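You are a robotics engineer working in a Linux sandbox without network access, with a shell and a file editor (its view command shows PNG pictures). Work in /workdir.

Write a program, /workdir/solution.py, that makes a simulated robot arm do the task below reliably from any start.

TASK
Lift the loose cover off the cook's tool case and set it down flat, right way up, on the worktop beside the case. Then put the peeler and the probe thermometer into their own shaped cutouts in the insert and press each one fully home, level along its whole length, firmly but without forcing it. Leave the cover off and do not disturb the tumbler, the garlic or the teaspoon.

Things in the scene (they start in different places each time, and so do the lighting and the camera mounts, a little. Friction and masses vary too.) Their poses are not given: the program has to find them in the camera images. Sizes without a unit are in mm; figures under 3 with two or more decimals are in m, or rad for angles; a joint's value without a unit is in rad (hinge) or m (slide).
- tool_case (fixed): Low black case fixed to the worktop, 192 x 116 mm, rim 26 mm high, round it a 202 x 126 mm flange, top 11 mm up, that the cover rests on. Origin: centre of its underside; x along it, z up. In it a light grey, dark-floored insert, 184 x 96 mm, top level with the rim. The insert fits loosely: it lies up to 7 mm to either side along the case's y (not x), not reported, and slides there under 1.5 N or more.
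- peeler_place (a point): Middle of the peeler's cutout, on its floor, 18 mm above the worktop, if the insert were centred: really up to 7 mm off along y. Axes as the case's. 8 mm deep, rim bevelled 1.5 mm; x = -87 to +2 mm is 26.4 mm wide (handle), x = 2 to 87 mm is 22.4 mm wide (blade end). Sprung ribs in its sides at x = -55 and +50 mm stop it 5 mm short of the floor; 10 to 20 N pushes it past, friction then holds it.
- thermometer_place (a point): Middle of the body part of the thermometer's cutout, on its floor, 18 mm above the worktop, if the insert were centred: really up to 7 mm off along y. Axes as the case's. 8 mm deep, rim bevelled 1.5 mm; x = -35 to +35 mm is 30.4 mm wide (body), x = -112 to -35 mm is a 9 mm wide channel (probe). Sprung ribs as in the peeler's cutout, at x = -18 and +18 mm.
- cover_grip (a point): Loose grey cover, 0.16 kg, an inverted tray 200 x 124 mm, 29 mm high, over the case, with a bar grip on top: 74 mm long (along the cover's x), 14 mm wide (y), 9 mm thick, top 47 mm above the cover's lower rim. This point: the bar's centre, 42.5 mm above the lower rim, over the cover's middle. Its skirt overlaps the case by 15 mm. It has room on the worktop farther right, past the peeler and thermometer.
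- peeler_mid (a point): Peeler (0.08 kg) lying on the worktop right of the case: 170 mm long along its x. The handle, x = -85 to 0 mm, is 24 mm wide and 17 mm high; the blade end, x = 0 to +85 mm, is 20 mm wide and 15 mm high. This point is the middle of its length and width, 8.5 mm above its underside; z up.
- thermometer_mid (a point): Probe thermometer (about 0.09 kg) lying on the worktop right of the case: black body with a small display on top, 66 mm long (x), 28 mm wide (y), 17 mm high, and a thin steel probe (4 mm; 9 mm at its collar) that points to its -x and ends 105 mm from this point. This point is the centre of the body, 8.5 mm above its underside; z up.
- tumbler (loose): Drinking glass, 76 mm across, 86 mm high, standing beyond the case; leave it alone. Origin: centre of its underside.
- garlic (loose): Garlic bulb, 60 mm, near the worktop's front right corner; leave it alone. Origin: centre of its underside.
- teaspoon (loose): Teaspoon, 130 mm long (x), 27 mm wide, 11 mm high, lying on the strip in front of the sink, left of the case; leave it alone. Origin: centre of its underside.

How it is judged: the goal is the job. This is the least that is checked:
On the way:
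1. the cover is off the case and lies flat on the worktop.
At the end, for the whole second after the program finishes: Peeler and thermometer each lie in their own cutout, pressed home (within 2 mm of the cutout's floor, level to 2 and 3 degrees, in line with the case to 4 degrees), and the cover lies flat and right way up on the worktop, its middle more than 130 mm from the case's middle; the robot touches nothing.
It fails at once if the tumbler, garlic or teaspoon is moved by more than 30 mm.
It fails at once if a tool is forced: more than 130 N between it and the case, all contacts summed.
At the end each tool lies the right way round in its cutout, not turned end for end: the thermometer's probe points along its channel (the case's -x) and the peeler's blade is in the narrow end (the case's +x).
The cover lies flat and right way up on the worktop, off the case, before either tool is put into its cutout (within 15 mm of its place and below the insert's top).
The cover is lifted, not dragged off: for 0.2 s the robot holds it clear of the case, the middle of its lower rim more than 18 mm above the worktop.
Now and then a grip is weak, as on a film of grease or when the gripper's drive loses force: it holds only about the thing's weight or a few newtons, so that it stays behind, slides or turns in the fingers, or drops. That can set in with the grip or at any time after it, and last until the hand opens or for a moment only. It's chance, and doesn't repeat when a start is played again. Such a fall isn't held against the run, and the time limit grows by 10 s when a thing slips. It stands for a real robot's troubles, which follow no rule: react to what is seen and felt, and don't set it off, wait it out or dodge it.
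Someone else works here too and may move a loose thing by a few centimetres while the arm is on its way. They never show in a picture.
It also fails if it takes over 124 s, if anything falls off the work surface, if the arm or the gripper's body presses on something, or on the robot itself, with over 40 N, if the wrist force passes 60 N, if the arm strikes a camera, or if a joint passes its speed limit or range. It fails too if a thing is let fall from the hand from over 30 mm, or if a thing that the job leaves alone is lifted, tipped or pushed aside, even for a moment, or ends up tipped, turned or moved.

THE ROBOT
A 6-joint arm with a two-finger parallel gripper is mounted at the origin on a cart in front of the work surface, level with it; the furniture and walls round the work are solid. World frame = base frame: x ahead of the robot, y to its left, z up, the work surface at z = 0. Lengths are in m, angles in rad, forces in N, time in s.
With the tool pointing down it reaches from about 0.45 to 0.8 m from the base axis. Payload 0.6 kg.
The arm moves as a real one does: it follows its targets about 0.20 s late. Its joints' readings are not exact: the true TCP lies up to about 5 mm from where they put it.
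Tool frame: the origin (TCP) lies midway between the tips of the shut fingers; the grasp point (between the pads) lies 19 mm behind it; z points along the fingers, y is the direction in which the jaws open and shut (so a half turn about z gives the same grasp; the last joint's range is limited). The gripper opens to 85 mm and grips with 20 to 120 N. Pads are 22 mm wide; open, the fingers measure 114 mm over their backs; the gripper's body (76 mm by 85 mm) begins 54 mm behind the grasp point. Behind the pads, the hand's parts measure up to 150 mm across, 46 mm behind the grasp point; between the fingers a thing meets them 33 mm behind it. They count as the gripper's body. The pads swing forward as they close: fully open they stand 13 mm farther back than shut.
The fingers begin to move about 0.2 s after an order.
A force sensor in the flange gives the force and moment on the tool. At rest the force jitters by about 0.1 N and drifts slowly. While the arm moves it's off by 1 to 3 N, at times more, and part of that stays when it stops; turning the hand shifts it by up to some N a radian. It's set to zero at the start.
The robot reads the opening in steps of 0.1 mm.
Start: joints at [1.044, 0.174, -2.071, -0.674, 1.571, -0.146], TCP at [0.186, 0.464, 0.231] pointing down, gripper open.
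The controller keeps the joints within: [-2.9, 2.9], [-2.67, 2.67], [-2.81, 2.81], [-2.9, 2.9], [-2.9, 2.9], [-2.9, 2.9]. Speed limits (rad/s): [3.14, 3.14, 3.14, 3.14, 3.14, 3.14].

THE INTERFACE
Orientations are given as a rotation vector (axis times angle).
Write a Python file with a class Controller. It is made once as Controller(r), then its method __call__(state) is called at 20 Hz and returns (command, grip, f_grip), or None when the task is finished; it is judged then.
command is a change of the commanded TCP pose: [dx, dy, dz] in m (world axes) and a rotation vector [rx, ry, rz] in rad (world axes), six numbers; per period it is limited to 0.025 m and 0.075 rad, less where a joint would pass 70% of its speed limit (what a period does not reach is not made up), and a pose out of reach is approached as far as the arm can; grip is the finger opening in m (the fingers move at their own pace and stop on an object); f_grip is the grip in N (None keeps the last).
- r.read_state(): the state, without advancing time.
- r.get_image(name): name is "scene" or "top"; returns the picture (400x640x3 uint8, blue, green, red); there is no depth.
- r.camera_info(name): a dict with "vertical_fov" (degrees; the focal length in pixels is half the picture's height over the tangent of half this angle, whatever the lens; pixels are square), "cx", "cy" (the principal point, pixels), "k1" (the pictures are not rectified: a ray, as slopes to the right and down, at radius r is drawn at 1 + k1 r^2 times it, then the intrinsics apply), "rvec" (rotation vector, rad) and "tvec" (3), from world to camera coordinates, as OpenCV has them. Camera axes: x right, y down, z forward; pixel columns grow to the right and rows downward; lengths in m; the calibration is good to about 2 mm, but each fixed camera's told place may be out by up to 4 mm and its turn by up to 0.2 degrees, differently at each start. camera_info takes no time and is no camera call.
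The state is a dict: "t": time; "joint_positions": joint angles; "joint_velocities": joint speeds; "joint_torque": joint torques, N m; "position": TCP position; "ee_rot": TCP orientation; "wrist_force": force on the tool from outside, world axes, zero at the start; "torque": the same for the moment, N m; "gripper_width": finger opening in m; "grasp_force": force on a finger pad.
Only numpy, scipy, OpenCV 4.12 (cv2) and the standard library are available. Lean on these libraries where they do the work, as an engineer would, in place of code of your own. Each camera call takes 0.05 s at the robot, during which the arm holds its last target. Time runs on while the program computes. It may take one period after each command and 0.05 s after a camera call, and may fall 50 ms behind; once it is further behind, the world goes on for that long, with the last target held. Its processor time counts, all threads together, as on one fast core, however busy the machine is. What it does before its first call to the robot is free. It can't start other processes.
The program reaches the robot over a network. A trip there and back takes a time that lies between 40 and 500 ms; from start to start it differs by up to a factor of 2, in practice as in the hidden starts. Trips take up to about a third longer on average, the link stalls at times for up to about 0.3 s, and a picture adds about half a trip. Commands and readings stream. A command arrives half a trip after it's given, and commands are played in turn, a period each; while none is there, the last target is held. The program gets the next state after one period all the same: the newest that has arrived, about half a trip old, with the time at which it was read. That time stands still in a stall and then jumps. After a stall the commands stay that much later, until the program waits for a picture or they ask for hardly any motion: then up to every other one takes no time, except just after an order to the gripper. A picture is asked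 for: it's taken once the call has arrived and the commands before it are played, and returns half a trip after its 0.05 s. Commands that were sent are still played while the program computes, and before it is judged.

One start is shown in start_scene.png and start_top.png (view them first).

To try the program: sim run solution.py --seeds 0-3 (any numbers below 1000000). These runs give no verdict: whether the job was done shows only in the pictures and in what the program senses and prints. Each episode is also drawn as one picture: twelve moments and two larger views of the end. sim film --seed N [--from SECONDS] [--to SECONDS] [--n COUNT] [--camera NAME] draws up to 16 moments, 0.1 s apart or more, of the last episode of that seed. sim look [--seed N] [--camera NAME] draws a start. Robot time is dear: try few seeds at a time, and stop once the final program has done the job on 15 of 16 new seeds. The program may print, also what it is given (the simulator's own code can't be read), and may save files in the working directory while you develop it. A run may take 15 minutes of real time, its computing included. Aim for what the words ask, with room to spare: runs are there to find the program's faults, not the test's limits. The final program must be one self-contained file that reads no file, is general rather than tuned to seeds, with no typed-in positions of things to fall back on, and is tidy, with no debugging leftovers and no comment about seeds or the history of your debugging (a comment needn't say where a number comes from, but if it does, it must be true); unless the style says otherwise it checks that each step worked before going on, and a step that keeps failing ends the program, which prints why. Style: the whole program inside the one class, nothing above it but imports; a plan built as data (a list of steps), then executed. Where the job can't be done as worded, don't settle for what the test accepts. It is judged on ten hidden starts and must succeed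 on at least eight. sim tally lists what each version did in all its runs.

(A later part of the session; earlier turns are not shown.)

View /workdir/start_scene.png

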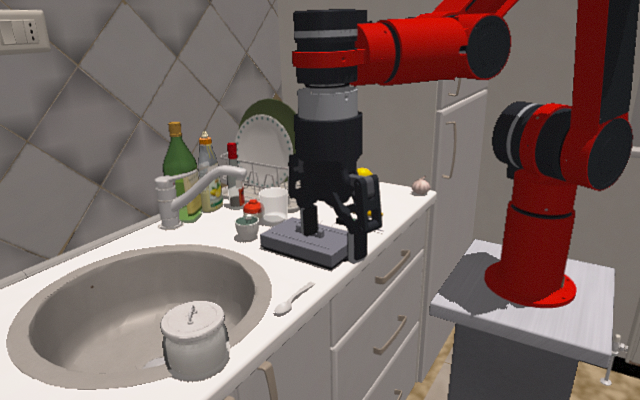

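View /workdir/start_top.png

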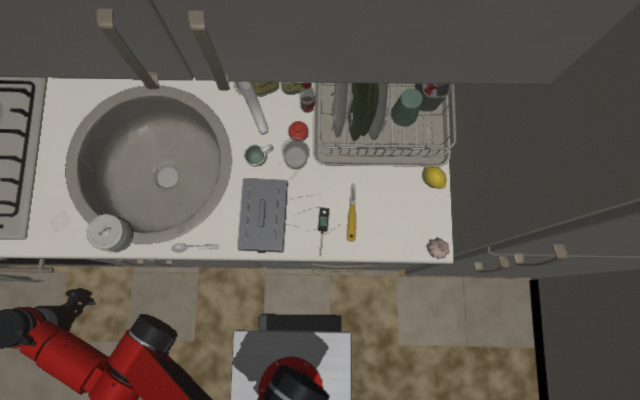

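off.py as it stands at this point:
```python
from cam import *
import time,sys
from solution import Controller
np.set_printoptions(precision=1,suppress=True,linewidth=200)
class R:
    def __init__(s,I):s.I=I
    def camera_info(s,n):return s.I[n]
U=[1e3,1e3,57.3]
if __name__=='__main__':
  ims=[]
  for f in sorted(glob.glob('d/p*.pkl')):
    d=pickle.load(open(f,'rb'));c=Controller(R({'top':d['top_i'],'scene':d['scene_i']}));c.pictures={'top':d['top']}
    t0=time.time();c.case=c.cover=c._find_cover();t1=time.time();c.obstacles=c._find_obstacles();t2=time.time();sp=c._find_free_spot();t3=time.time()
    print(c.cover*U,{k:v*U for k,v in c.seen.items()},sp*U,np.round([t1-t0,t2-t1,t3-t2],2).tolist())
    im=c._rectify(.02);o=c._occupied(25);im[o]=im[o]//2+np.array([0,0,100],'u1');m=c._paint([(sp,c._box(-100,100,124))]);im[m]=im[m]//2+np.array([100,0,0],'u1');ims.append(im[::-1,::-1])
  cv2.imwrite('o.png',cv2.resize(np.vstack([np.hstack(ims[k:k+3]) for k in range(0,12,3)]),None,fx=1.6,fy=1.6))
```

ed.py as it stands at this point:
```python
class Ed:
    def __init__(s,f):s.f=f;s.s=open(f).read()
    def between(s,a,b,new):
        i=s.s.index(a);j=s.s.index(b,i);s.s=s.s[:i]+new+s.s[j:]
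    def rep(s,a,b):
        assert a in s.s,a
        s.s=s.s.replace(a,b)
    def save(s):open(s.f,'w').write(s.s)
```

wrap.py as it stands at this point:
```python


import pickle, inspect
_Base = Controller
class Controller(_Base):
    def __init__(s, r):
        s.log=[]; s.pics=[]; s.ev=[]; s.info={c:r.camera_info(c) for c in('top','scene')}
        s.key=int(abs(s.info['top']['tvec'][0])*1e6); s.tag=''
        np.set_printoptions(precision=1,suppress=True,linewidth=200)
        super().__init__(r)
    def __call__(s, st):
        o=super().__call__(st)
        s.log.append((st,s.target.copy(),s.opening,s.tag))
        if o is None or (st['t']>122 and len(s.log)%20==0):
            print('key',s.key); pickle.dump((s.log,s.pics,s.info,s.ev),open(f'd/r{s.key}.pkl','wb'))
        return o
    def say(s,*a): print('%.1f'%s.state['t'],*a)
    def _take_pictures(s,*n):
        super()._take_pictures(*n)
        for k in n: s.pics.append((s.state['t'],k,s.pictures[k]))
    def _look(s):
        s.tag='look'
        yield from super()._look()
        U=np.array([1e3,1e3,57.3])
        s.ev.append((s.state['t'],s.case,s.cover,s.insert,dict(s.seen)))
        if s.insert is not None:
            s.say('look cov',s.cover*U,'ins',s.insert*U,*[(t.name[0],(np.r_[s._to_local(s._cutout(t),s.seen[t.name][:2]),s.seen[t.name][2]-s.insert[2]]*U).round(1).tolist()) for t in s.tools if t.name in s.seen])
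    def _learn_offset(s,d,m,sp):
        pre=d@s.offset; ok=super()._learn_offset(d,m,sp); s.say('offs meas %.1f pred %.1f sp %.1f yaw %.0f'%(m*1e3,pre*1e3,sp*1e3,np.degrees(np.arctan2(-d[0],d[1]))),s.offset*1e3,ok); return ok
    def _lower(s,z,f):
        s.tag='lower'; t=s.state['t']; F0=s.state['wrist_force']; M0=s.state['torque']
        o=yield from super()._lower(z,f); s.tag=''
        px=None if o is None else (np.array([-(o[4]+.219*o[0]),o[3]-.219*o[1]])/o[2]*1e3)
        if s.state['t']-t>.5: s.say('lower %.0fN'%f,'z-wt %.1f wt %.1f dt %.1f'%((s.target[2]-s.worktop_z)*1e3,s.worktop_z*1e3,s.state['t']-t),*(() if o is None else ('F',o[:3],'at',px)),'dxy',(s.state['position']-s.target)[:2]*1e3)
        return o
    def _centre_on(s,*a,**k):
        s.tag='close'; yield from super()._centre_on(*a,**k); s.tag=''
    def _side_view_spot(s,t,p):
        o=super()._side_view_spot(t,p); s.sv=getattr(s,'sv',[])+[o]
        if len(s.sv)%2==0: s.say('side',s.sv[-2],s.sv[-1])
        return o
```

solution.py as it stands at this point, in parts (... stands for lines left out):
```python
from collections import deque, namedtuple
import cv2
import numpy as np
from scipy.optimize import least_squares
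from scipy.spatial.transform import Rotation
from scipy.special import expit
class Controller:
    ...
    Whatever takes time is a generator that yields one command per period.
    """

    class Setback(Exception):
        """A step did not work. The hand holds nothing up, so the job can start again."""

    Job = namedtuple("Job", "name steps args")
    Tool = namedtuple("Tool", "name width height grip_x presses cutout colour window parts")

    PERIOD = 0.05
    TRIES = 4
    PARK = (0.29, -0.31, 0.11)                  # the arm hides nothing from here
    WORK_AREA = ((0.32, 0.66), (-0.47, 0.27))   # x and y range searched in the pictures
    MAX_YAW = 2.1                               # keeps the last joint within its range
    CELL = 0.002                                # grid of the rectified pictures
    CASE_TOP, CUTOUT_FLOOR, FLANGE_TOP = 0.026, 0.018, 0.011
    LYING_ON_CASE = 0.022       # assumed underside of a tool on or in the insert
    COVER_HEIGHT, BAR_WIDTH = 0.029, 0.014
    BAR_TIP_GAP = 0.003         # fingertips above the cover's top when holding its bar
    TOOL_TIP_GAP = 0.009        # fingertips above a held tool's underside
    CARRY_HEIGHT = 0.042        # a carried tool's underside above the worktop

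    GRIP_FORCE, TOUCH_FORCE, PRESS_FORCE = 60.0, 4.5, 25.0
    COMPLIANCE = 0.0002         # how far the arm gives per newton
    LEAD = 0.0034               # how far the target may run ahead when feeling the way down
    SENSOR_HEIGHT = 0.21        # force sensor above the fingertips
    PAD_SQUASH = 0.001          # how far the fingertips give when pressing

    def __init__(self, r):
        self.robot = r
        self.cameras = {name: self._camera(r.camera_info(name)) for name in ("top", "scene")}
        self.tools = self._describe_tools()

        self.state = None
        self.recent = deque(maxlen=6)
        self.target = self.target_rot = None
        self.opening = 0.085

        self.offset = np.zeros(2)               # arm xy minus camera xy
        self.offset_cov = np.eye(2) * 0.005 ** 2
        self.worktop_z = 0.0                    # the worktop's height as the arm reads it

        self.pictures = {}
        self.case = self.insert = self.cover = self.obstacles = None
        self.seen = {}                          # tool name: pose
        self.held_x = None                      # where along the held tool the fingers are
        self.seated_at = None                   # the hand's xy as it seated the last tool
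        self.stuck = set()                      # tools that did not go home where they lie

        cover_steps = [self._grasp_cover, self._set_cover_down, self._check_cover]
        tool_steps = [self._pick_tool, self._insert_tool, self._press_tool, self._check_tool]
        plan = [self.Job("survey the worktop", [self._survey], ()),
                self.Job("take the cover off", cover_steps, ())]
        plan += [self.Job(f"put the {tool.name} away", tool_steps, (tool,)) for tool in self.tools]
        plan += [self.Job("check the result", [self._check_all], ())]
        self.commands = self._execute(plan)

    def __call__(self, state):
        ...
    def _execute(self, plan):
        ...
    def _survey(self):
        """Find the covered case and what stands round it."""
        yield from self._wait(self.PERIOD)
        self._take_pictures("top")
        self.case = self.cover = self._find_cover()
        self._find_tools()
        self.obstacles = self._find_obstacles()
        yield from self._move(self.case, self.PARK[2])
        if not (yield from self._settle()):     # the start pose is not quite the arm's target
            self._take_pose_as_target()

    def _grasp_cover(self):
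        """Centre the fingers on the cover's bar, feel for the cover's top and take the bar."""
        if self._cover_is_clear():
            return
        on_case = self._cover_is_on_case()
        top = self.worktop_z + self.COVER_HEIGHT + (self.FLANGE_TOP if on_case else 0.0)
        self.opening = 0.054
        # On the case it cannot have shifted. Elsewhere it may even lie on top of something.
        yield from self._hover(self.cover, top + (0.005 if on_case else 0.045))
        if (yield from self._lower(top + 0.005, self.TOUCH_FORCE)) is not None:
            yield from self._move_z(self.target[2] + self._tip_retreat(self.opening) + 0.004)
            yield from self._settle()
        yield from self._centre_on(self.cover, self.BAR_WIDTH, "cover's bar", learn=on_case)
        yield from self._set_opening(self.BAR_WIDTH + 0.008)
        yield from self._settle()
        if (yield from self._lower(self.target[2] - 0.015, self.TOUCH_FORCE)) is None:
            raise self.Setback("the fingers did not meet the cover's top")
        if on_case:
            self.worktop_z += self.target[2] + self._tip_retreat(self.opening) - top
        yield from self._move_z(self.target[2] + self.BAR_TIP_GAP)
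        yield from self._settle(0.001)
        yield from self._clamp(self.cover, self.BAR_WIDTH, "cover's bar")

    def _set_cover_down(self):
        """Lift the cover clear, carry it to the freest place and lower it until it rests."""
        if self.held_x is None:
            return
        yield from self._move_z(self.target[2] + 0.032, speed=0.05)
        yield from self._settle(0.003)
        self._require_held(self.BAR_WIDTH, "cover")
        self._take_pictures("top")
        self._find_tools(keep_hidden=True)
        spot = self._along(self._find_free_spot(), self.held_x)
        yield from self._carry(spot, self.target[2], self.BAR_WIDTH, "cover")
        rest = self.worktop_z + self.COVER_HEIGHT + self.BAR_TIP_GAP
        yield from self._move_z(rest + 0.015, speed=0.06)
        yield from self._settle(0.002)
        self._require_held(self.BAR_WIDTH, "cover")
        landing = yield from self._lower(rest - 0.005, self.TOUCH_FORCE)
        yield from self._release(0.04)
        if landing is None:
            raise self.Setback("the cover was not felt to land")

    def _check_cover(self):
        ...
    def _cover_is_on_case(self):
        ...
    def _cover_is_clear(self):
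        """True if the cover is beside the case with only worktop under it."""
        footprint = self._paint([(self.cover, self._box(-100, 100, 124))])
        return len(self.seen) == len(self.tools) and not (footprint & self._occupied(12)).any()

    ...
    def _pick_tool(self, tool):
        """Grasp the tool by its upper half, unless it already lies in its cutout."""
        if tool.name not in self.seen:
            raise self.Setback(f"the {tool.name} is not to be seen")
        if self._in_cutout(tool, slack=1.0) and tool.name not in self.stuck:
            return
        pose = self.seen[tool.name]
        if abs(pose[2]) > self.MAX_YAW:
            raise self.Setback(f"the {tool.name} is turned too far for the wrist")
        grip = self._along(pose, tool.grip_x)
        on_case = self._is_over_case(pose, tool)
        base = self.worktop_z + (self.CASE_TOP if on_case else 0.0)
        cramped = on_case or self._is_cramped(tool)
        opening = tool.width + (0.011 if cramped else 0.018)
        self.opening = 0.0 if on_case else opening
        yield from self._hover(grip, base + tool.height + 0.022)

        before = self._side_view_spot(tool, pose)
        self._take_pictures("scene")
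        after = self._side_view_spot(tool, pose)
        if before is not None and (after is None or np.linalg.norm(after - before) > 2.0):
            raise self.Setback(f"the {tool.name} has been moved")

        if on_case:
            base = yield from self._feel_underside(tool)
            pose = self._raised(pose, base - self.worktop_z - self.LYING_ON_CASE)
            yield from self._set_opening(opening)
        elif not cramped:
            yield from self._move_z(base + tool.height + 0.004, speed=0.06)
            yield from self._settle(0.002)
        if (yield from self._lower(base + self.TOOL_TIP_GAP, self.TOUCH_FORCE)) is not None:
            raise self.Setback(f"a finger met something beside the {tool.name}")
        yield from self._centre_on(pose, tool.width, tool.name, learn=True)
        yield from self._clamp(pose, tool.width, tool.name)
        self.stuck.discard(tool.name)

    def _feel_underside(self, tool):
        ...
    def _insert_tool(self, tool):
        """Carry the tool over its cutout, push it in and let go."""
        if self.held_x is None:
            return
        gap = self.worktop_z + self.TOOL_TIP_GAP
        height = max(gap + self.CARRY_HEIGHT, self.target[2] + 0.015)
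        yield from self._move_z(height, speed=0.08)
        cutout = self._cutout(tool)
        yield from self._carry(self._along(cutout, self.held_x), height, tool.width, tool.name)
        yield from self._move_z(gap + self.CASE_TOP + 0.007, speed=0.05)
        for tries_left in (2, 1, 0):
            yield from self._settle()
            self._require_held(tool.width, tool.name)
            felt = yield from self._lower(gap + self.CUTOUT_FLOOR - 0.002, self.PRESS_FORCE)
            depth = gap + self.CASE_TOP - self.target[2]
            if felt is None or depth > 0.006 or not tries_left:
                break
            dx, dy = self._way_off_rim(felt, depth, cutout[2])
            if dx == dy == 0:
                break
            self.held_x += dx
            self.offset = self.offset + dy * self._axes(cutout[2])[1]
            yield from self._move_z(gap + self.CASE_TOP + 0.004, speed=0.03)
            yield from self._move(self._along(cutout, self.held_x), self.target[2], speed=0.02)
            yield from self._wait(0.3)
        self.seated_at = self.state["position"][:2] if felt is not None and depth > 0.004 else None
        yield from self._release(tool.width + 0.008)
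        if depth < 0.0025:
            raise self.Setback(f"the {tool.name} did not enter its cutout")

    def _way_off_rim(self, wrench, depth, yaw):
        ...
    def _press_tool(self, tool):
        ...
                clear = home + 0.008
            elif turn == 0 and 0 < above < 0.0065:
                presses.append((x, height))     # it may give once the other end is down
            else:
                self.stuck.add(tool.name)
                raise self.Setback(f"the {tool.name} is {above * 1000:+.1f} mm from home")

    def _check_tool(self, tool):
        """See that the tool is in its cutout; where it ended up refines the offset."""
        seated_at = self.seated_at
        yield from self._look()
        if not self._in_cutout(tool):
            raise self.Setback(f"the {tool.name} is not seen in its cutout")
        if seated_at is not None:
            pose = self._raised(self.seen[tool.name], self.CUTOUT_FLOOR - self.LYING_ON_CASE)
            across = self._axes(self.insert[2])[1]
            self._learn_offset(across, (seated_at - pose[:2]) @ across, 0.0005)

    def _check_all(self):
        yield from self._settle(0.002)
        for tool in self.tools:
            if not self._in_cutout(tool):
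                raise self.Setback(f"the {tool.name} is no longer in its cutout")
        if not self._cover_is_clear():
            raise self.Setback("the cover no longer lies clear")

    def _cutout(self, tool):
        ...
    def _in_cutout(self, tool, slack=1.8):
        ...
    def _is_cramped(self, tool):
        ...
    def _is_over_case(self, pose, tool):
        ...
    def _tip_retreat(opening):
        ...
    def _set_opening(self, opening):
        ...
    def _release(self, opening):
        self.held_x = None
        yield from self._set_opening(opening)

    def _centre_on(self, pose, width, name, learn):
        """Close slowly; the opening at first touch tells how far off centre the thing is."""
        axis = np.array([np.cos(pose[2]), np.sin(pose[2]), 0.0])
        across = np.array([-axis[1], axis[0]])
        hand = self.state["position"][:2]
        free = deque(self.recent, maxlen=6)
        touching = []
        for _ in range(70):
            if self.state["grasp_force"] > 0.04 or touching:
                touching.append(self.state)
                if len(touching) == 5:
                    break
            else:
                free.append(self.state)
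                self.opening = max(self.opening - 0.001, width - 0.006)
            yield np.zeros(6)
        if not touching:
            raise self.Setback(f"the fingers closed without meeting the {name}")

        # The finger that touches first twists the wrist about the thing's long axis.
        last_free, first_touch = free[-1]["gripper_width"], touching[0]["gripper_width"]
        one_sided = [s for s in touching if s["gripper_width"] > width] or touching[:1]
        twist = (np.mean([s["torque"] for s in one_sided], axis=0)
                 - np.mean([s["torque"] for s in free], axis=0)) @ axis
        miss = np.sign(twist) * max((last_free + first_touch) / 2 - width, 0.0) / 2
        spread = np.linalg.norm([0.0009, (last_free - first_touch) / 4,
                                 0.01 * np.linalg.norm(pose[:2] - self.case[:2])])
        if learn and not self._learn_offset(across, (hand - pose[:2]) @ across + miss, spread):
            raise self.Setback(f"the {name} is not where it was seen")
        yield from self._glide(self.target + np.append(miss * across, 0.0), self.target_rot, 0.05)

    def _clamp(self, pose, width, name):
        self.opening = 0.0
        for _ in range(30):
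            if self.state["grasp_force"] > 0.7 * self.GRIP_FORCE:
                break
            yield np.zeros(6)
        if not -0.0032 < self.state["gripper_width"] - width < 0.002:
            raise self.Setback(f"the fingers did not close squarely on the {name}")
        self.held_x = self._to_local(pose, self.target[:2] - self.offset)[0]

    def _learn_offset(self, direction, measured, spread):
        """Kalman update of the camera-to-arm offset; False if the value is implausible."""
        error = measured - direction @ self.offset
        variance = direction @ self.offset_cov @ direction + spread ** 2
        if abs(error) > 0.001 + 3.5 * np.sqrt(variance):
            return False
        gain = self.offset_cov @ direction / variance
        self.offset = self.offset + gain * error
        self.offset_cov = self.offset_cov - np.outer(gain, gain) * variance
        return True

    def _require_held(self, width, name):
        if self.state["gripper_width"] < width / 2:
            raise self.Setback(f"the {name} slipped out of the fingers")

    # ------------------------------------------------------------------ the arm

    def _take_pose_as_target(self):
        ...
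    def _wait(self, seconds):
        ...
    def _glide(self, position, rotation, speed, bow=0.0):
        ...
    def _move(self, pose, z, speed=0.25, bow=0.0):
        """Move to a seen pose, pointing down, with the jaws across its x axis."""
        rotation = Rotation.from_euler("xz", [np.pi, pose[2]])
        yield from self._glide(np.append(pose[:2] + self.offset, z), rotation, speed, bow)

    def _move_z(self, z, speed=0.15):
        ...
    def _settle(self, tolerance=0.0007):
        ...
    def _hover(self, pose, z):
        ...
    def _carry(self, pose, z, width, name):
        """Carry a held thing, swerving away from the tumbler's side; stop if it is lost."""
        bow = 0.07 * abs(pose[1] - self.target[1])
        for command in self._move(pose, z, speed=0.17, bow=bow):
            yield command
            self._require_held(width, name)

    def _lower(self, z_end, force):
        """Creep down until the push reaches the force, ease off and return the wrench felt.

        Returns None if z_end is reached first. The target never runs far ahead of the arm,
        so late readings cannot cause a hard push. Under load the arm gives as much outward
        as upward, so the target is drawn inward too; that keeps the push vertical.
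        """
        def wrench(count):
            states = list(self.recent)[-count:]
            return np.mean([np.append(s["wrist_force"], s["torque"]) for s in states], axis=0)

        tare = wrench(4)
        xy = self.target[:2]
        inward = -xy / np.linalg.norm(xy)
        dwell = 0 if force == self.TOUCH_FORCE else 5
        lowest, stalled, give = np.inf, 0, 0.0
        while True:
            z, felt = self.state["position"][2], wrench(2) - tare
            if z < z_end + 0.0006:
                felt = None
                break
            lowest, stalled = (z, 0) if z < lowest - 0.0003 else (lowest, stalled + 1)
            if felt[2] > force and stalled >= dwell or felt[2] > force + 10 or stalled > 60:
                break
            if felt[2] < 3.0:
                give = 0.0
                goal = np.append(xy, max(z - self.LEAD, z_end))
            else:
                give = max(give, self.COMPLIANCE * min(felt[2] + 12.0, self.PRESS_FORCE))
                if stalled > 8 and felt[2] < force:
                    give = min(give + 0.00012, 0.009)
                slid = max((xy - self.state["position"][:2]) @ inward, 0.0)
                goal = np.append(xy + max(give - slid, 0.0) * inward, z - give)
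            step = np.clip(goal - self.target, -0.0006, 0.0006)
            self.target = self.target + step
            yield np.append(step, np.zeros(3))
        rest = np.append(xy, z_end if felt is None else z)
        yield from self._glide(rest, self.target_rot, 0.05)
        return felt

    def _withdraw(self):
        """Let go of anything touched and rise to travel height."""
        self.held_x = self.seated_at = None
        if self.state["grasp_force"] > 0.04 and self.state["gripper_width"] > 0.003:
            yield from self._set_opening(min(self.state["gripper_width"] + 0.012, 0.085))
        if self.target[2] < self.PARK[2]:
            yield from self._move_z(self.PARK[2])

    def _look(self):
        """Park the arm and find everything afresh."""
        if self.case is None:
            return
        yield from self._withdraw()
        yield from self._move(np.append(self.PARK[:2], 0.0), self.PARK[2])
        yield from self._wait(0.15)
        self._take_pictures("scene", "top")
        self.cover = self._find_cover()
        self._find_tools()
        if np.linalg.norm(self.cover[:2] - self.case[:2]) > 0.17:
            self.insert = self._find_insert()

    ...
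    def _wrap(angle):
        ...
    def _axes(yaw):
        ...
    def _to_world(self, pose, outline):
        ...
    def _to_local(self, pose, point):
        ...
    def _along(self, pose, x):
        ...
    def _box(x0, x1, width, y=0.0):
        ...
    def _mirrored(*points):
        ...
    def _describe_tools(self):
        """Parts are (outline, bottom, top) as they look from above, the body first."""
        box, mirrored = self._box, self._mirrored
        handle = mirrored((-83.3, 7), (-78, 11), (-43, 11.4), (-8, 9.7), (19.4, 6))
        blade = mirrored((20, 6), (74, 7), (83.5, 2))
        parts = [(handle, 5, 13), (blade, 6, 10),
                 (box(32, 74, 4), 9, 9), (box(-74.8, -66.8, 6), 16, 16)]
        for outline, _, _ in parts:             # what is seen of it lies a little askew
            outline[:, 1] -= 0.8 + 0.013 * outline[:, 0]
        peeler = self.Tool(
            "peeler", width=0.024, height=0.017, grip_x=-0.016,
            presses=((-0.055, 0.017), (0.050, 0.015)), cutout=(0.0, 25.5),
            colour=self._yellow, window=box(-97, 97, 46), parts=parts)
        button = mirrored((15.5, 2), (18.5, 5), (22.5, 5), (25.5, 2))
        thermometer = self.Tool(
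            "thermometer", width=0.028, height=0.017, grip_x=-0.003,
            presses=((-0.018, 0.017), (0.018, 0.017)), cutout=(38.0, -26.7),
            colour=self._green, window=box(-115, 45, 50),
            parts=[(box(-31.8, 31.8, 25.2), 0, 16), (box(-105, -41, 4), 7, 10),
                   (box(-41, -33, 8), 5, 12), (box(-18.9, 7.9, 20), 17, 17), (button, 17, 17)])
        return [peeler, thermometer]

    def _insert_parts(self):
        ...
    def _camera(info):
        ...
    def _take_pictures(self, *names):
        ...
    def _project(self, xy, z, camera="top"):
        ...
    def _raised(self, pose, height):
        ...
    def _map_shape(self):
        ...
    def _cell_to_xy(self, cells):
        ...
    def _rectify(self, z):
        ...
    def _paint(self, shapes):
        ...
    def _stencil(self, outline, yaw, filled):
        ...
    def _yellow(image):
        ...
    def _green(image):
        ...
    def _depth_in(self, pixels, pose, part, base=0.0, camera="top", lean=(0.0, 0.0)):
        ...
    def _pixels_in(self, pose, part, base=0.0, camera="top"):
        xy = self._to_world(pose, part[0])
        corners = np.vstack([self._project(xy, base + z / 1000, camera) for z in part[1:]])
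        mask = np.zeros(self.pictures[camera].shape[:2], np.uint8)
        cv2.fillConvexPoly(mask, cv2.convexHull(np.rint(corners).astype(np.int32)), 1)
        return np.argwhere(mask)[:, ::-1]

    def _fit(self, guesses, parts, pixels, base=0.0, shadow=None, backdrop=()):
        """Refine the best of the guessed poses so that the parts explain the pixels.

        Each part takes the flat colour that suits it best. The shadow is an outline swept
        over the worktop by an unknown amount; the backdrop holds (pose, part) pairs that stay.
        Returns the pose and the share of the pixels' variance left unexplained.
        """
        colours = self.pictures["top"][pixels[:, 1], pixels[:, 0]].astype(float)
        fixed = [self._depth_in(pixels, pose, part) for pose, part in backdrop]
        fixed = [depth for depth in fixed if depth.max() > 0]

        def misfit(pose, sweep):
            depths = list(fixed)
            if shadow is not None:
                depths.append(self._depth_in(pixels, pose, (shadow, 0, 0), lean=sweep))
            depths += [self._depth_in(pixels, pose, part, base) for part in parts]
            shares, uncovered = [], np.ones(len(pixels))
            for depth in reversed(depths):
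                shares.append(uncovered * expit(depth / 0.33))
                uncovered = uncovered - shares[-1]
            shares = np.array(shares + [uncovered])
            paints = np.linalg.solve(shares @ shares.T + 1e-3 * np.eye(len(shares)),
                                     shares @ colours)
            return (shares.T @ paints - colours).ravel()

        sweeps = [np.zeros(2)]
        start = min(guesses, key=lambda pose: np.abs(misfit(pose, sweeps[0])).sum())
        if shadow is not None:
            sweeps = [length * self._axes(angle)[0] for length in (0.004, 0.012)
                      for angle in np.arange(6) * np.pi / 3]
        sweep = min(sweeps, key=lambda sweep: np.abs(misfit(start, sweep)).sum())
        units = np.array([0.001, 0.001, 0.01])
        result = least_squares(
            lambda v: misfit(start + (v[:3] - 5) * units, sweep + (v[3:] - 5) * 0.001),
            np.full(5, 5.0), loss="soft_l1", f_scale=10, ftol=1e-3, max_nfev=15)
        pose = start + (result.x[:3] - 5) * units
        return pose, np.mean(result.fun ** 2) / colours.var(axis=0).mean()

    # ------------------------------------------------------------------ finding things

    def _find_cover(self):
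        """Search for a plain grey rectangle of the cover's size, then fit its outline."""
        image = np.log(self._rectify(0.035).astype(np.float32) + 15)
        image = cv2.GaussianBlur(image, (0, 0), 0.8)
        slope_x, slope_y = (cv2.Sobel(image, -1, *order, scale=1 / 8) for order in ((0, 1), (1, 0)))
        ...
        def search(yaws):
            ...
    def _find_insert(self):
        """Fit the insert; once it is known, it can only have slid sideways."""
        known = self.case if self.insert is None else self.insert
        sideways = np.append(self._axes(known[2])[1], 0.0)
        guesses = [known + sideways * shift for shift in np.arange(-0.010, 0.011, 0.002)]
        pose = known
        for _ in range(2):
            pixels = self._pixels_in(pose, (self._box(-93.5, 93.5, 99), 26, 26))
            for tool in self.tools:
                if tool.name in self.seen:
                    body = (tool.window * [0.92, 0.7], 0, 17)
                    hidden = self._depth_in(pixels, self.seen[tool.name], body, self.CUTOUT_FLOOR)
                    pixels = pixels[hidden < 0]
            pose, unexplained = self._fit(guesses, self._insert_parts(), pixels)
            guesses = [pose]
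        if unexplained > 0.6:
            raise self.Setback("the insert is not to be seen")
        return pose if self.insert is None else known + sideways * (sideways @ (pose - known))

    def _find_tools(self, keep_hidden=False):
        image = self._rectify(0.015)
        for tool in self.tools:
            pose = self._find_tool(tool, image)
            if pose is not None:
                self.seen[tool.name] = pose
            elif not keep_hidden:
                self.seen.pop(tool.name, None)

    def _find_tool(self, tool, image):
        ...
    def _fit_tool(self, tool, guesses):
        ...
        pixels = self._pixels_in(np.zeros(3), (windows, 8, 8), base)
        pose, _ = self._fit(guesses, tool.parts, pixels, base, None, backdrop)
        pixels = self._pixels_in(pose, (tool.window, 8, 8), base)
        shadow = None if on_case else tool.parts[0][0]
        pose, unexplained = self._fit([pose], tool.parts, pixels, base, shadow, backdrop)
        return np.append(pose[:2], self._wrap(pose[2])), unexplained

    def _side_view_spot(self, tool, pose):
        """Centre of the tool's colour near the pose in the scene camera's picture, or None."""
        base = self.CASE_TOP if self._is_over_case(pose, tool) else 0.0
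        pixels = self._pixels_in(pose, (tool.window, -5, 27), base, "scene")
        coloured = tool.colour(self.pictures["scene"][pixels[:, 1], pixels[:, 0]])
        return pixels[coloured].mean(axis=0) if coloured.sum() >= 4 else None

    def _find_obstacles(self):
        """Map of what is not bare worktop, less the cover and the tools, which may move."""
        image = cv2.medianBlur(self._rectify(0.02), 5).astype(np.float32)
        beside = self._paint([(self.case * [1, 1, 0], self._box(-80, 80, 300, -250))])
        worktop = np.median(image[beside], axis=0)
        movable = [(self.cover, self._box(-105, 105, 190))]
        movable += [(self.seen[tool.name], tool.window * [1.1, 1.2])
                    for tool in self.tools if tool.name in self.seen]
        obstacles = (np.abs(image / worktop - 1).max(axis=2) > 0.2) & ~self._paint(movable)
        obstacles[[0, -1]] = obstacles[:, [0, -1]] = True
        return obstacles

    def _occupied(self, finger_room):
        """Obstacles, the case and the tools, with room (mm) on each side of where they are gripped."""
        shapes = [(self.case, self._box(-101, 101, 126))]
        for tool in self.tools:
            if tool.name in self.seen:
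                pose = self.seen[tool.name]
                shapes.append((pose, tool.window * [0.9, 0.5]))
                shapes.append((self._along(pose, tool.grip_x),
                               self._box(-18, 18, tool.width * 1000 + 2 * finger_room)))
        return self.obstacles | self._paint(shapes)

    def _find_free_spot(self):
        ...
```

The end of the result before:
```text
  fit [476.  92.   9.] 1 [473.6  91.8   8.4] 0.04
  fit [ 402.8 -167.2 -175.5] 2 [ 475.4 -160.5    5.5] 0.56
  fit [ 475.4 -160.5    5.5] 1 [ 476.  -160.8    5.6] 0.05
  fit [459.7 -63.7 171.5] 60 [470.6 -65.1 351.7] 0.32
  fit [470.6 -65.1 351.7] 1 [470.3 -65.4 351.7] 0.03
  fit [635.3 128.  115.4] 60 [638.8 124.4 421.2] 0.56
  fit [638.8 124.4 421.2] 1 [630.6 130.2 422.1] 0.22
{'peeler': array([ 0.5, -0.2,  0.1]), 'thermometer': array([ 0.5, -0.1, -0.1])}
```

```bash
cd /workdir; python3 - <<'E'
from off import *
log,pics,I,ev=pickle.load(open(f'd/r34718.pkl','rb'));tp=[p for p in pics if p[1]=='top']
class C(Controller):
    def _fit(s,g,*a,**k):
        o=super()._fit(g,*a,**k);print('  fit',g[0]*U,len(g),o[0]*U,round(o[1],2));return o
for i in(1,2):
  c=C(R(I));c.pictures={'top':tp[i][2]};c.case,c.cover=ev[0][1:3];c._find_tools();print(c.seen)
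  im=c._rectify(.015);n,l=cv2.connectedComponents(c._yellow(im).astype('u1'))
  for k in range(1,n):
    p=np.argwhere(l==k)*2.;print(len(p),np.sqrt(12*np.abs(np.linalg.eigvalsh(np.cov(p.T)))))
E
```

```text
  fit [ 402.8 -167.1 -175.6] 2 [ 475.4 -160.5    5.5] 0.54
  fit [ 475.4 -160.5    5.5] 1 [ 475.9 -160.9    5.6] 0.05
  fit [459.5 -63.6 170.9] 60 [470.7 -64.9 351.9] 0.32
  fit [470.7 -64.9 351.9] 1 [470.3 -65.4 351.7] 0.03
{'peeler': array([ 0.5, -0.2,  0.1]), 'thermometer': array([ 0.5, -0.1, -0.1])}
497 [20.1 96.3]
804 [49.6 62.3]
  fit [ 402.9 -167.1 -175.6] 2 [ 394.4 -167.4 -175.5] 0.72
  fit [ 394.4 -167.4 -175.5] 1 [ 394.5 -167.5 -174.2] 0.63
  fit [459.8 -63.3 168. ] 60 [470.6 -65.  351.7] 0.26
  fit [470.6 -65.  351.7] 1 [470.3 -65.4 351.7] 0.03
  fit [ 631.5  120.6 -175.9] 60 [639.2 125.2  64.1] 0.47
  fit [639.2 125.2  64.1] 1 [629.3 130.1  69.1] 0.25
{'thermometer': array([ 0.5, -0.1, -0.1])}
495 [20.  96.4]
806 [49.7 62.3]
```

```bash
cd /workdir; python3 - <<'E'
from ed import Ed
e=Ed('solution.py');rep,between=e.rep,e.between
# offset with a trend
between('        self.offset = np.zeros(2) ','        self.worktop_z =','''        self.offset = np.zeros(3)               # arm minus camera: x, y, and y's change along y
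        self.offset_cov = np.diag([0.004, 0.005, 0.012]) ** 2
''')
between('        spread = np.linalg.norm([0.0009','        yield from self._glide(self.target + np.append(miss','''        spread = np.hypot(0.001, (last_free - first_touch) / 4)
        if learn and not self._learn_offset(pose, (hand - pose[:2]) @ across + miss, spread):
            raise self.Setback(f"the {name} is not where it was seen")
''')
between('    def _learn_offset','    def _require_held','''    def _offset_basis(self, pose):
        return np.array([[1.0, 0.0, 0.0], [0.0, 1.0, pose[1] - self.case[1]]])

    def _offset_at(self, pose):
        return self._offset_basis(pose) @ self.offset

    def _learn_offset(self, pose, measured, spread):
        """Kalman update from the offset felt across the pose; False if that is implausible."""
        row = self._axes(pose[2])[1] @ self._offset_basis(pose)
        error = measured - row @ self.offset
        variance = row @ self.offset_cov @ row + spread ** 2
        if abs(error) > 0.003 + 3 * np.sqrt(variance):
            return False
        gain = self.offset_cov @ row / variance
        self.offset = self.offset + gain * error
        self.offset_cov = self.offset_cov - np.outer(gain, gain) * variance
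        return True

''')
rep("self.target[:2] - self.offset)[0]","self.target[:2] - self._offset_at(pose))[0]")
rep('''        yield from self._glide(np.append(pose[:2] + self.offset, z), rotation, speed, bow)''','''        position = np.append(pose[:2] + self._offset_at(pose), z)
        yield from self._glide(position, rotation, speed, bow)''')
rep("self.offset = self.offset + dy * self._axes(cutout[2])[1]","self.offset[:2] += dy * self._axes(cutout[2])[1]")
rep('''        self.seated_at = self.state["position"][:2] if felt is not None and depth > 0.004 else None
''','')
rep('''        self.seated_at = None                   # the hand's xy as it seated the last tool
''','')
rep("self.held_x = self.seated_at = None","self.held_x = None")
between('    def _check_tool','    def _check_all','''    def _check_tool(self, tool):
        yield from self._look()
        if not self._in_cutout(tool):
            raise self.Setback(f"the {tool.name} is not seen in its cutout")

''')
rep('["grasp_force"] > 0.04','["grasp_force"] > self.PAD_TOUCH')
rep('''    COMPLIANCE = ''','''    PAD_TOUCH = 0.005           # any pad force above this is a touch
    COMPLIANCE = ''')
rep("(0.011 if cramped else 0.018)","(0.012 if cramped else 0.020)")
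rep("(0.005 if on_case else 0.045)","(0.005 if on_case else 0.033)")
# tools: remembered poses, per-guess windows
rep('''        self.seen = {}                          # tool name: pose
''','''        self.seen = {}                          # tool name: pose in the latest picture
        self.last_seen = {}                     # the same, kept while a tool is hidden
''')
rep("self._find_tools(keep_hidden=True)","self._find_tools()")
rep('''        self.obstacles = self._find_obstacles()
''','''        if len(self.seen) < len(self.tools):
            raise self.Setback("a tool is not to be seen")
        self.obstacles = self._find_obstacles()
''')
rep('''        if self.case is None:
            return
        yield from self._withdraw()''','''        if self.obstacles is None:
            return
        yield from self._withdraw()''')
rep("footprint = self._paint([(self.cover, self._box(-100, 100, 124))])","footprint = self._paint([(self.cover, self._box(-97, 97, 118))])")
between('    def _find_tools','    def _side_view_spot','''    def _find_tools(self):
        image = self._rectify(0.015)
        poses = {tool.name: self._find_tool(tool, image) for tool in self.tools}
        self.seen = {name: pose for name, pose in poses.items() if pose is not None}
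        self.last_seen.update(self.seen)

    def _find_tool(self, tool, image):
        """Find the tool's coloured patch, then fit its whole shape; None if it is not there."""
        patch_x, (shortest, longest), turns = tool.patch
        _, labels = cv2.connectedComponents(tool.colour(image).astype(np.uint8))
        guesses = []
        for label in 1 + np.flatnonzero(np.bincount(labels.ravel())[1:] > 30):
            blob = labels == label
            points = self._cell_to_xy(np.argwhere(blob))
            variances, directions = np.linalg.eigh(np.cov(points.T))
            width, length = np.sqrt(12 * np.abs(variances))
            is_clutter = self.obstacles is not None and self.obstacles[blob].all()
            if width < 0.03 and shortest < length < longest and not is_clutter:
                yaw = np.arctan2(directions[1, 1], directions[0, 1])
                guesses += [self._along(np.append(points.mean(axis=0), yaw + turn), -patch_x)
                            for turn in np.arange(turns) * 2 * np.pi / turns]
        guesses = sorted((self._fit_tool(tool, guess, refine=False) for guess in guesses),
                         key=lambda fit: fit[1])[:2]
        pose, unexplained = min((self._fit_tool(tool, guess, refine=True) for guess, _ in guesses),
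                                key=lambda fit: fit[1], default=(None, 1.0))
        return pose if unexplained < 0.45 else None

    def _fit_tool(self, tool, guess, refine):
        backdrop = [(self.cover, (self._box(-100, 100, 124), 0, 29)),
                    (self.case, (self._box(-101, 101, 126), 0, 11))]
        if self.insert is not None:
            backdrop += [(self.insert, part) for part in self._insert_parts()]
        backdrop = [(pose, part) for pose, part in backdrop
                    if np.linalg.norm(pose[:2] - guess[:2]) < 0.22]
        on_case = self._is_over_case(guess, tool)
        base = self.LYING_ON_CASE if on_case else 0.0
        pose = self._raised(guess, base)
        pixels = self._pixels_in(pose, (tool.window, 8, 8), base)
        if not refine:
            return guess, self._fit([pose], tool.parts, pixels, base, None, backdrop, steps=0)[1]
        pose, _ = self._fit([pose], tool.parts, pixels, base, None, backdrop)
        pixels = self._pixels_in(pose, (tool.window, 8, 8), base)
        shadow = None if on_case else tool.parts[0][0]
        pose, unexplained = self._fit([pose], tool.parts, pixels, base, shadow, backdrop)
        return np.append(pose[:2], self._wrap(pose[2])), unexplained

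''')
rep("shadow=None, backdrop=()):","shadow=None, backdrop=(), steps=15):")
between('        sweeps = [np.zeros(2)]','    # ------------------------------------------------------------------ finding','''        def unexplained(errors):
            return np.mean(errors ** 2) / colours.var(axis=0).mean()

        sweep = np.zeros(2)
        errors, start = min(((misfit(pose, sweep), pose) for pose in guesses),
                            key=lambda fit: np.abs(fit[0]).sum())
        if not steps:
            return start, unexplained(errors)
        if shadow is not None:
            sweep = min((length * self._axes(angle)[0] for length in (0.004, 0.012)
                         for angle in np.arange(6) * np.pi / 3),
                        key=lambda sweep: np.abs(misfit(start, sweep)).sum())
        units = np.array([0.001, 0.001, 0.01])
        result = least_squares(lambda v: misfit(start + v[:3] * units, sweep + v[3:] * 0.001),
                               np.zeros(5), x_scale=3.0, loss="soft_l1", f_scale=10, ftol=1e-3,
                               max_nfev=steps)
        return start + result.x[:3] * units, unexplained(result.fun)

''')
rep('"name width height grip_x presses cutout colour window parts"','"name width height grip_x presses cutout colour patch window parts"')
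rep("colour=self._yellow, window=box(-97, 97, 46), parts=parts)","colour=self._yellow, patch=(-0.036, (0.07, 0.13), 2),\n            window=box(-97, 97, 46), parts=parts)")
rep("colour=self._green, window=box(-115, 45, 50),","colour=self._green, patch=(-0.0055, (0.012, 0.036), 36), window=box(-115, 45, 50),")
rep('''        """Parts are (outline, bottom, top) as they look from above, the body first."""''','''        """The two tools.

        presses: (x, height there) over each pair of ribs. cutout: its place in the insert, mm.
        patch: the coloured part's x, its range of length, and how many directions to try.
        window: the area looked at. parts: (outline, bottom, top) in mm, the body first.
        """''')
rep('''            if tool.name in self.seen:
                pose = self.seen[tool.name]
                shapes.append((pose, tool.window * [0.9, 0.5]))
                shapes.append((self._along(pose, tool.grip_x),
                               self._box(-18, 18, tool.width * 1000 + 2 * finger_room)))''','''            pose = self.last_seen[tool.name]
            shapes.append((pose, tool.window * [0.9, 0.5]))
            shapes.append((self._along(pose, tool.grip_x),
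                           self._box(-18, 18, tool.width * 1000 + 2 * finger_room)))''')
rep('''        movable += [(self.seen[tool.name], tool.window * [1.1, 1.2])
                    for tool in self.tools if tool.name in self.seen]''','''        movable += [(self.seen[tool.name], tool.window * [1.1, 1.2]) for tool in self.tools]''')
e.save()
w=Ed('wrap.py');w.between("        pre=d@s.offset","    def _lower","""        pre=s._axes(d[2])[1]@s._offset_at(d); ok=super()._learn_offset(d,m,sp); s.say('offs meas %.1f pred %.1f sp %.1f yaw %.0f'%(m*1e3,pre*1e3,sp*1e3,np.degrees(d[2])),s.offset*1e3,ok); return ok
""");w.save()
E
cat > off3.py <<'E'
from off import *
class C(Controller):
    def _fit_tool(s,t,g,refine):
        o=super()._fit_tool(t,g,refine)
        if refine:s.u.setdefault(t.name[0],[]).append(round(float(o[1]),2))
        return o
for f in sorted(glob.glob('d/r*.pkl')):
    log,pics,I,ev=pickle.load(open(f,'rb'));tp=[p for p in pics if p[1]=='top'];c=C(R(I));c.u={}
    c.pictures={'top':tp[0][2]};c.case=c.cover=c._find_cover();c._find_tools();c.obstacles=c._find_obstacles();print(f,c.u)
    for e in ev[:4]:
        p=[p for p in tp if p[0]<=e[0]][-1];c.pictures={'top':p[2]};c.u={};t=time.process_time();c.cover=c._find_cover();c._find_tools();c.insert=c._find_insert()
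        print('   %.2f'%(time.process_time()-t),(c.cover-e[2])*U,(c.insert-e[3])*U,[(v-e[4].get(k,0))*U for k,v in c.seen.items()],c.u,c._cover_is_clear())
E
OMP_NUM_THREADS=1 OPENBLAS_NUM_THREADS=1 python3 off3.py
```

```text
d/r21482.pkl {'p': [0.03, 0.62], 't': [0.03, 0.03]}
   0.42 [-0. -0. -0.] [0. 0. 0.] [array([ 0.2,  0.7, -0.4]), array([ 0.,  0., -0.])] {'p': [0.03, 0.64], 't': [0.03, 0.03]} True
   0.39 [ 0. -0. -0.] [ 0. -0.  0.] [array([-0.1,  0. ,  0. ]), array([-0.,  0.,  0.])] {'p': [0.24, 0.57], 't': [0.03, 0.03]} True
   0.37 [-0. -0. -0.] [0.  0.1 0. ] [array([ 0., -0.,  0.]), array([-2.4,  6.3, 68.9])] {'p': [0.11, 0.56], 't': [0.07, 0.07]} True
d/r21529.pkl {'p': [0.04, 0.61], 't': [0.03, 0.03]}
   0.42 [ 0.  -0.1  0. ] [-0.  0.  0.] [array([0.1, 0.8, 0.8]), array([-0.,  0.,  0.])] {'p': [0.04, 0.6], 't': [0.03, 0.03]} True
   0.38 [ 0.  -0.1  0. ] [-0. -0.  0.] [array([0. , 0.8, 0.7]), array([-0., -0.,  0.])] {'p': [0.09, 0.63], 't': [0.03, 0.03]} True
   0.36 [-0. -0.  0.] [-0. -0.  0.] [array([0. , 0.8, 0.8]), array([-0., -0., -0.])] {'p': [0.1, 0.63], 't': [0.05, 0.08]} True
d/r22600.pkl {'p': [0.04, 0.67], 't': [0.03, 0.03]}
   0.99 [0. 0. 0.] [ 0.1  0.4 -0. ] [array([0.1, 0.8, 0.8]), array([-0.,  0., -0.])] {'p': [0.04, 0.5], 't': [0.03, 0.03]} True
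   0.96 [  32.1 -130.3   -0.1] [ 0.1  0.3 -0. ] [array([0.1, 0.9, 0.7]), array([-0.,  0., -0.])] {'p': [0.24, 0.64], 't': [0.03, 0.03]} True
   0.94 [-0.  0.  0.] [ 0.   0.1 -0. ] [array([0.7, 1.7, 1.6]), array([ -5.5,  -0.3, 164.5])] {'p': [0.36, 0.68], 't': [0.1, 0.09]} True
d/r26903.pkl {'p': [0.03, 0.61], 't': [0.02, 0.02]}
   0.43 [-0.  -0.3 -0.1] [ 0.1  0.4 -0. ] [array([-0.1,  0.8,  0.8]), array([0., 0., 0.])] {'p': [0.03, 0.64], 't': [0.02, 0.02]} True
   0.41 [ 0.   0.1 -0. ] [ 0.1  0.3 -0. ] [array([0.1, 0.8, 0.8]), array([-0., -0., -0.])] {'p': [0.06, 0.55], 't': [0.02, 0.02]} True
   0.42 [-0.  -0.2 -0. ] [ 0.1  0.3 -0. ] [array([0.2, 0.7, 0.8]), array([-0., -0., -0.])] {'p': [0.06, 0.54], 't': [0.02, 0.02]} True
   0.39 [-0.  -0.2 -0. ] [ 0.   0.1 -0. ] [array([0.2, 0.8, 0.7]), array([-1.8,  9.9, 86.6])] {'p': [0.1, 0.55], 't': [0.08, 0.09]} True
d/r29296.pkl {'p': [0.02, 0.58], 't': [0.03, 0.03]}
   0.43 [0.1 0.3 0. ] [-0.   0.4  0. ] [array([0. , 0.8, 0.8]), array([ 0., -0., -0.])] {'p': [0.02, 0.6], 't': [0.03, 0.03]} True
   0.41 [-0.1  1.4 -0.1] [-0.   0.3  0. ] [array([-0. ,  0.8,  0.7]), array([-0.,  0.,  0.])] {'p': [0.13, 0.56], 't': [0.03, 0.03]} True
   0.39 [0.2 2.3 0.1] [ 0. -0.  0.] [array([-0.1,  0.8,  0.7]), array([ -12.1,    0.7, -181.4])] {'p': [0.18, 0.59], 't': [0.08, 0.11]} True
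d/r34718.pkl {'p': [0.05, 0.59], 't': [0.03, 0.03]}
   0.42 [ 0.  0. -0.] [-0.  0.  0.] [array([ 475.9, -160.8,    5.6]), array([ 0., -0., -0.])] {'p': [0.05, 0.63], 't': [0.03, 0.03]} True
   0.42 [0. 0. 0.] [-0. -0.  0.] [array([ 475.9, -160.8,    5.6]), array([ 0.,  0., -0.])] {'p': [0.05, 0.63], 't': [0.03, 0.03]} True
   0.42 [-0.  0. -0.] [-0.  0.  0.] [array([ 475.9, -160.8,    5.6]), array([ 0., -0., -0.])] {'p': [0.08, 0.57], 't': [0.03, 0.03]} True
   0.43 [ 0.  0. -0.] [-0. -0.  0.] [array([ 475.9, -160.8,    5.6]), array([ 0.,  0., -0.])] {'p': [0.08, 0.57], 't': [0.03, 0.03]} True
d/r35278.pkl {'p': [0.03, 0.63], 't': [0.02, 0.02]}
   0.43 [0. 0. 0.] [-0.1  0.4 -0. ] [array([0. , 0.8, 0.8]), array([-0., -0.,  0.])] {'p': [0.03, 0.65], 't': [0.02, 0.02]} True
   0.39 [ 0.1 -0.   0. ] [-0.1  0.3 -0. ] [array([-0.2,  0.8,  0.7]), array([ 0.,  0., -0.])] {'p': [0.09, 0.55], 't': [0.02, 0.02]} True
   0.40 [ 0.1 -0.  -0. ] [ 0. -0. -0.] [array([-0.1,  0.8,  0.8]), array([-5.5, 10. , 87.8])] {'p': [0.08, 0.54], 't': [0.06, 0.06]} True
d/r43348.pkl {'p': [0.04, 0.66], 't': [0.03, 0.03]}
   0.44 [ 0. -0. -0.] [-0.  0. -0.] [array([-0., -0.,  0.]), array([-0., -0.,  0.])] {'p': [0.04, 0.66], 't': [0.03, 0.03]} True
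   0.40 [-0.8 -0.   0.1] [-0. -0. -0.] [array([-0., -0.,  0.]), array([-0.,  0.,  0.])] {'p': [0.32, 0.57], 't': [0.03, 0.03]} True
   0.39 [-0.8 -0.   0.1] [-0.  0. -0.] [array([-0.,  0., -0.]), array([ 0., -0., -0.])] {'p': [0.15, 0.56], 't': [0.12, 0.12]} True
d/r44525.pkl {'p': [0.04, 0.61], 't': [0.03, 0.03]}
   0.40 [ 0. -0.  0.] [0. 0. 0.] [array([-0., -0.,  0.]), array([ 0.,  0., -0.])] {'p': [0.04, 0.6], 't': [0.03, 0.03]} True
   0.37 [ 0.1 -0.1  0. ] [ 0. -0.  0.] [array([-0.,  0.,  0.]), array([-0., -0., -0.])] {'p': [0.14, 0.54], 't': [0.03, 0.03]} True
   0.36 [ 0.  -0.1 -0. ] [0.  0.1 0. ] [array([0., 0., 0.]), array([ -4.1,   6.2, 104.5])] {'p': [0.08, 0.52], 't': [0.07, 0.07]} True
d/r4761.pkl {'p': [0.03, 0.66], 't': [0.01, 0.01]}
   0.41 [-0.  0. -0.] [ 0.  0. -0.] [array([-0. ,  0.2,  0. ]), array([ 0., -0.,  0.])] {'p': [0.03, 0.65], 't': [0.01, 0.01]} True
   0.40 [-0.  0. -0.] [ 0.  0. -0.] [array([-0.1, -0. ,  0. ]), array([-0., -0., -0.])] {'p': [0.12, 0.62], 't': [0.01, 0.01]} True
   0.38 [-0.  0. -0.] [-0.  0. -0.] [array([-0., -0.,  0.]), array([-5.3,  8.7, 92.6])] {'p': [0.08, 0.61], 't': [0.09, 0.1]} True
d/r52747.pkl {'p': [0.03, 0.65], 't': [0.02, 0.02]}
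   0.44 [0. 0. 0.] [ 0. -0.  0.] [array([0.1, 0.8, 0.7]), array([0., 0., 0.])] {'p': [0.03, 0.61], 't': [0.02, 0.02]} True
   0.39 [-0. -0. -0.] [ 0. -0.  0.] [array([0.1, 0.8, 0.8]), array([0., 0., 0.])] {'p': [0.09, 0.56], 't': [0.02, 0.02]} True
   0.39 [-0. -0. -0.] [ 0. -0.  0.] [array([0.1, 0.8, 0.8]), array([-0., -0., -0.])] {'p': [0.1, 0.57], 't': [0.05, 0.08]} True
d/r57320.pkl {'p': [0.03, 0.67], 't': [0.02, 0.02]}
   0.41 [ 0.  0. -0.] [-0.  0.  0.] [array([0.2, 0.8, 0.7]), array([ 0., -0.,  0.])] {'p': [0.03, 0.67], 't': [0.02, 0.02]} True
   0.35 [-0.  0. -0.] [-0.  0.  0.] [array([0. , 0.8, 0.8]), array([-0., -0.,  0.])] {'p': [0.12, 0.61], 't': [0.02, 0.02]} True
   0.34 [0. 0. 0.] [-0. -0.  0.] [array([0. , 0.8, 0.8]), array([ 0., -0.,  0.])] {'p': [0.07, 0.58], 't': [0.05, 0.09]} True
d/r57525.pkl {'p': [0.03, 0.66], 't': [0.03, 0.03]}
   0.43 [ 0.  0. -0.] [-0.  0.  0.] [array([-0.1,  0. , -0. ]), array([0.2, 0. , 0.1])] {'p': [0.03, 0.64], 't': [0.03, 0.03]} True
   0.39 [ 0.  0. -0.] [-0.  0.  0.] [array([-0.1,  0. ,  0. ]), array([ 0., -0., -0.])] {'p': [0.37, 0.68], 't': [0.03, 0.03]} True
   0.35 [ 0.  0. -0.] [-0.  0.  0.] [array([-0.,  0.,  0.]), array([ 0., -0.,  0.])] {'p': [0.07, 0.62], 't': [0.04, 0.09]} True
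d/r59955.pkl {'p': [0.03, 0.66], 't': [0.03, 0.03]}
   0.39 [-0. -0.  0.] [ 0.  0. -0.] [array([-0., -0.,  0.]), array([-0., -0., -0.])] {'p': [0.03, 0.67], 't': [0.03, 0.03]} True
   0.40 [-0. -0.  0.] [ 0. -0. -0.] [array([0.2, 0.2, 0. ]), array([ 0., -0.,  0.])] {'p': [0.05, 0.68], 't': [0.03, 0.03]} True
   0.36 [-0.  0. -0.] [ 0. -0. -0.] [array([-0.1,  0. ,  0. ]), array([-0., -0.,  0.])] {'p': [0.23, 0.66], 't': [0.03, 0.03]} True
   0.40 [-0. -0.  0.] [ 0. -0. -0.] [array([ 0., -0.,  0.]), array([ 0., -0., -0.])] {'p': [0.06, 0.64], 't': [0.02, 0.02]} True
d/r63076.pkl {'p': [0.03, 0.67], 't': [0.02, 0.02]}
   0.40 [-0. -0. -0.] [ 0.1 -0.  -0. ] [array([ 0., -0.,  0.]), array([ 0., -0., -0.])] {'p': [0.03, 0.68], 't': [0.02, 0.02]} True
   0.38 [-0.  0. -0.] [ 0.1  0.  -0. ] [array([ 0.,  0., -0.]), array([ 0., -0.,  0.])] {'p': [0.07, 0.62], 't': [0.02, 0.02]} True
   0.36 [ 0. -0. -0.] [ 0.1  0.  -0. ] [array([ 0.1,  0. , -0. ]), array([-0. ,  0. ,  0.1])] {'p': [0.07, 0.61], 't': [0.05, 0.04]} True
d/r8548.pkl {'p': [0.03, 0.65], 't': [0.01, 0.01]}
   0.43 [-0.  0.  0.] [-0. -0.  0.] [array([-0.1,  0.8,  0.8]), array([-0., -0.,  0.])] {'p': [0.03, 0.65], 't': [0.01, 0.01]} True
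   0.42 [-0.  0.  0.] [-0.  0.  0.] [array([0.2, 0.8, 0.7]), array([-0.,  0.,  0.])] {'p': [0.06, 0.51], 't': [0.01, 0.01]} True
   0.39 [-0.  0. -0.] [-0. -0.  0.] [array([0.2, 0.8, 0.8]), array([0., 0., 0.])] {'p': [0.08, 0.53], 't': [0.04, 0.12]} True
```

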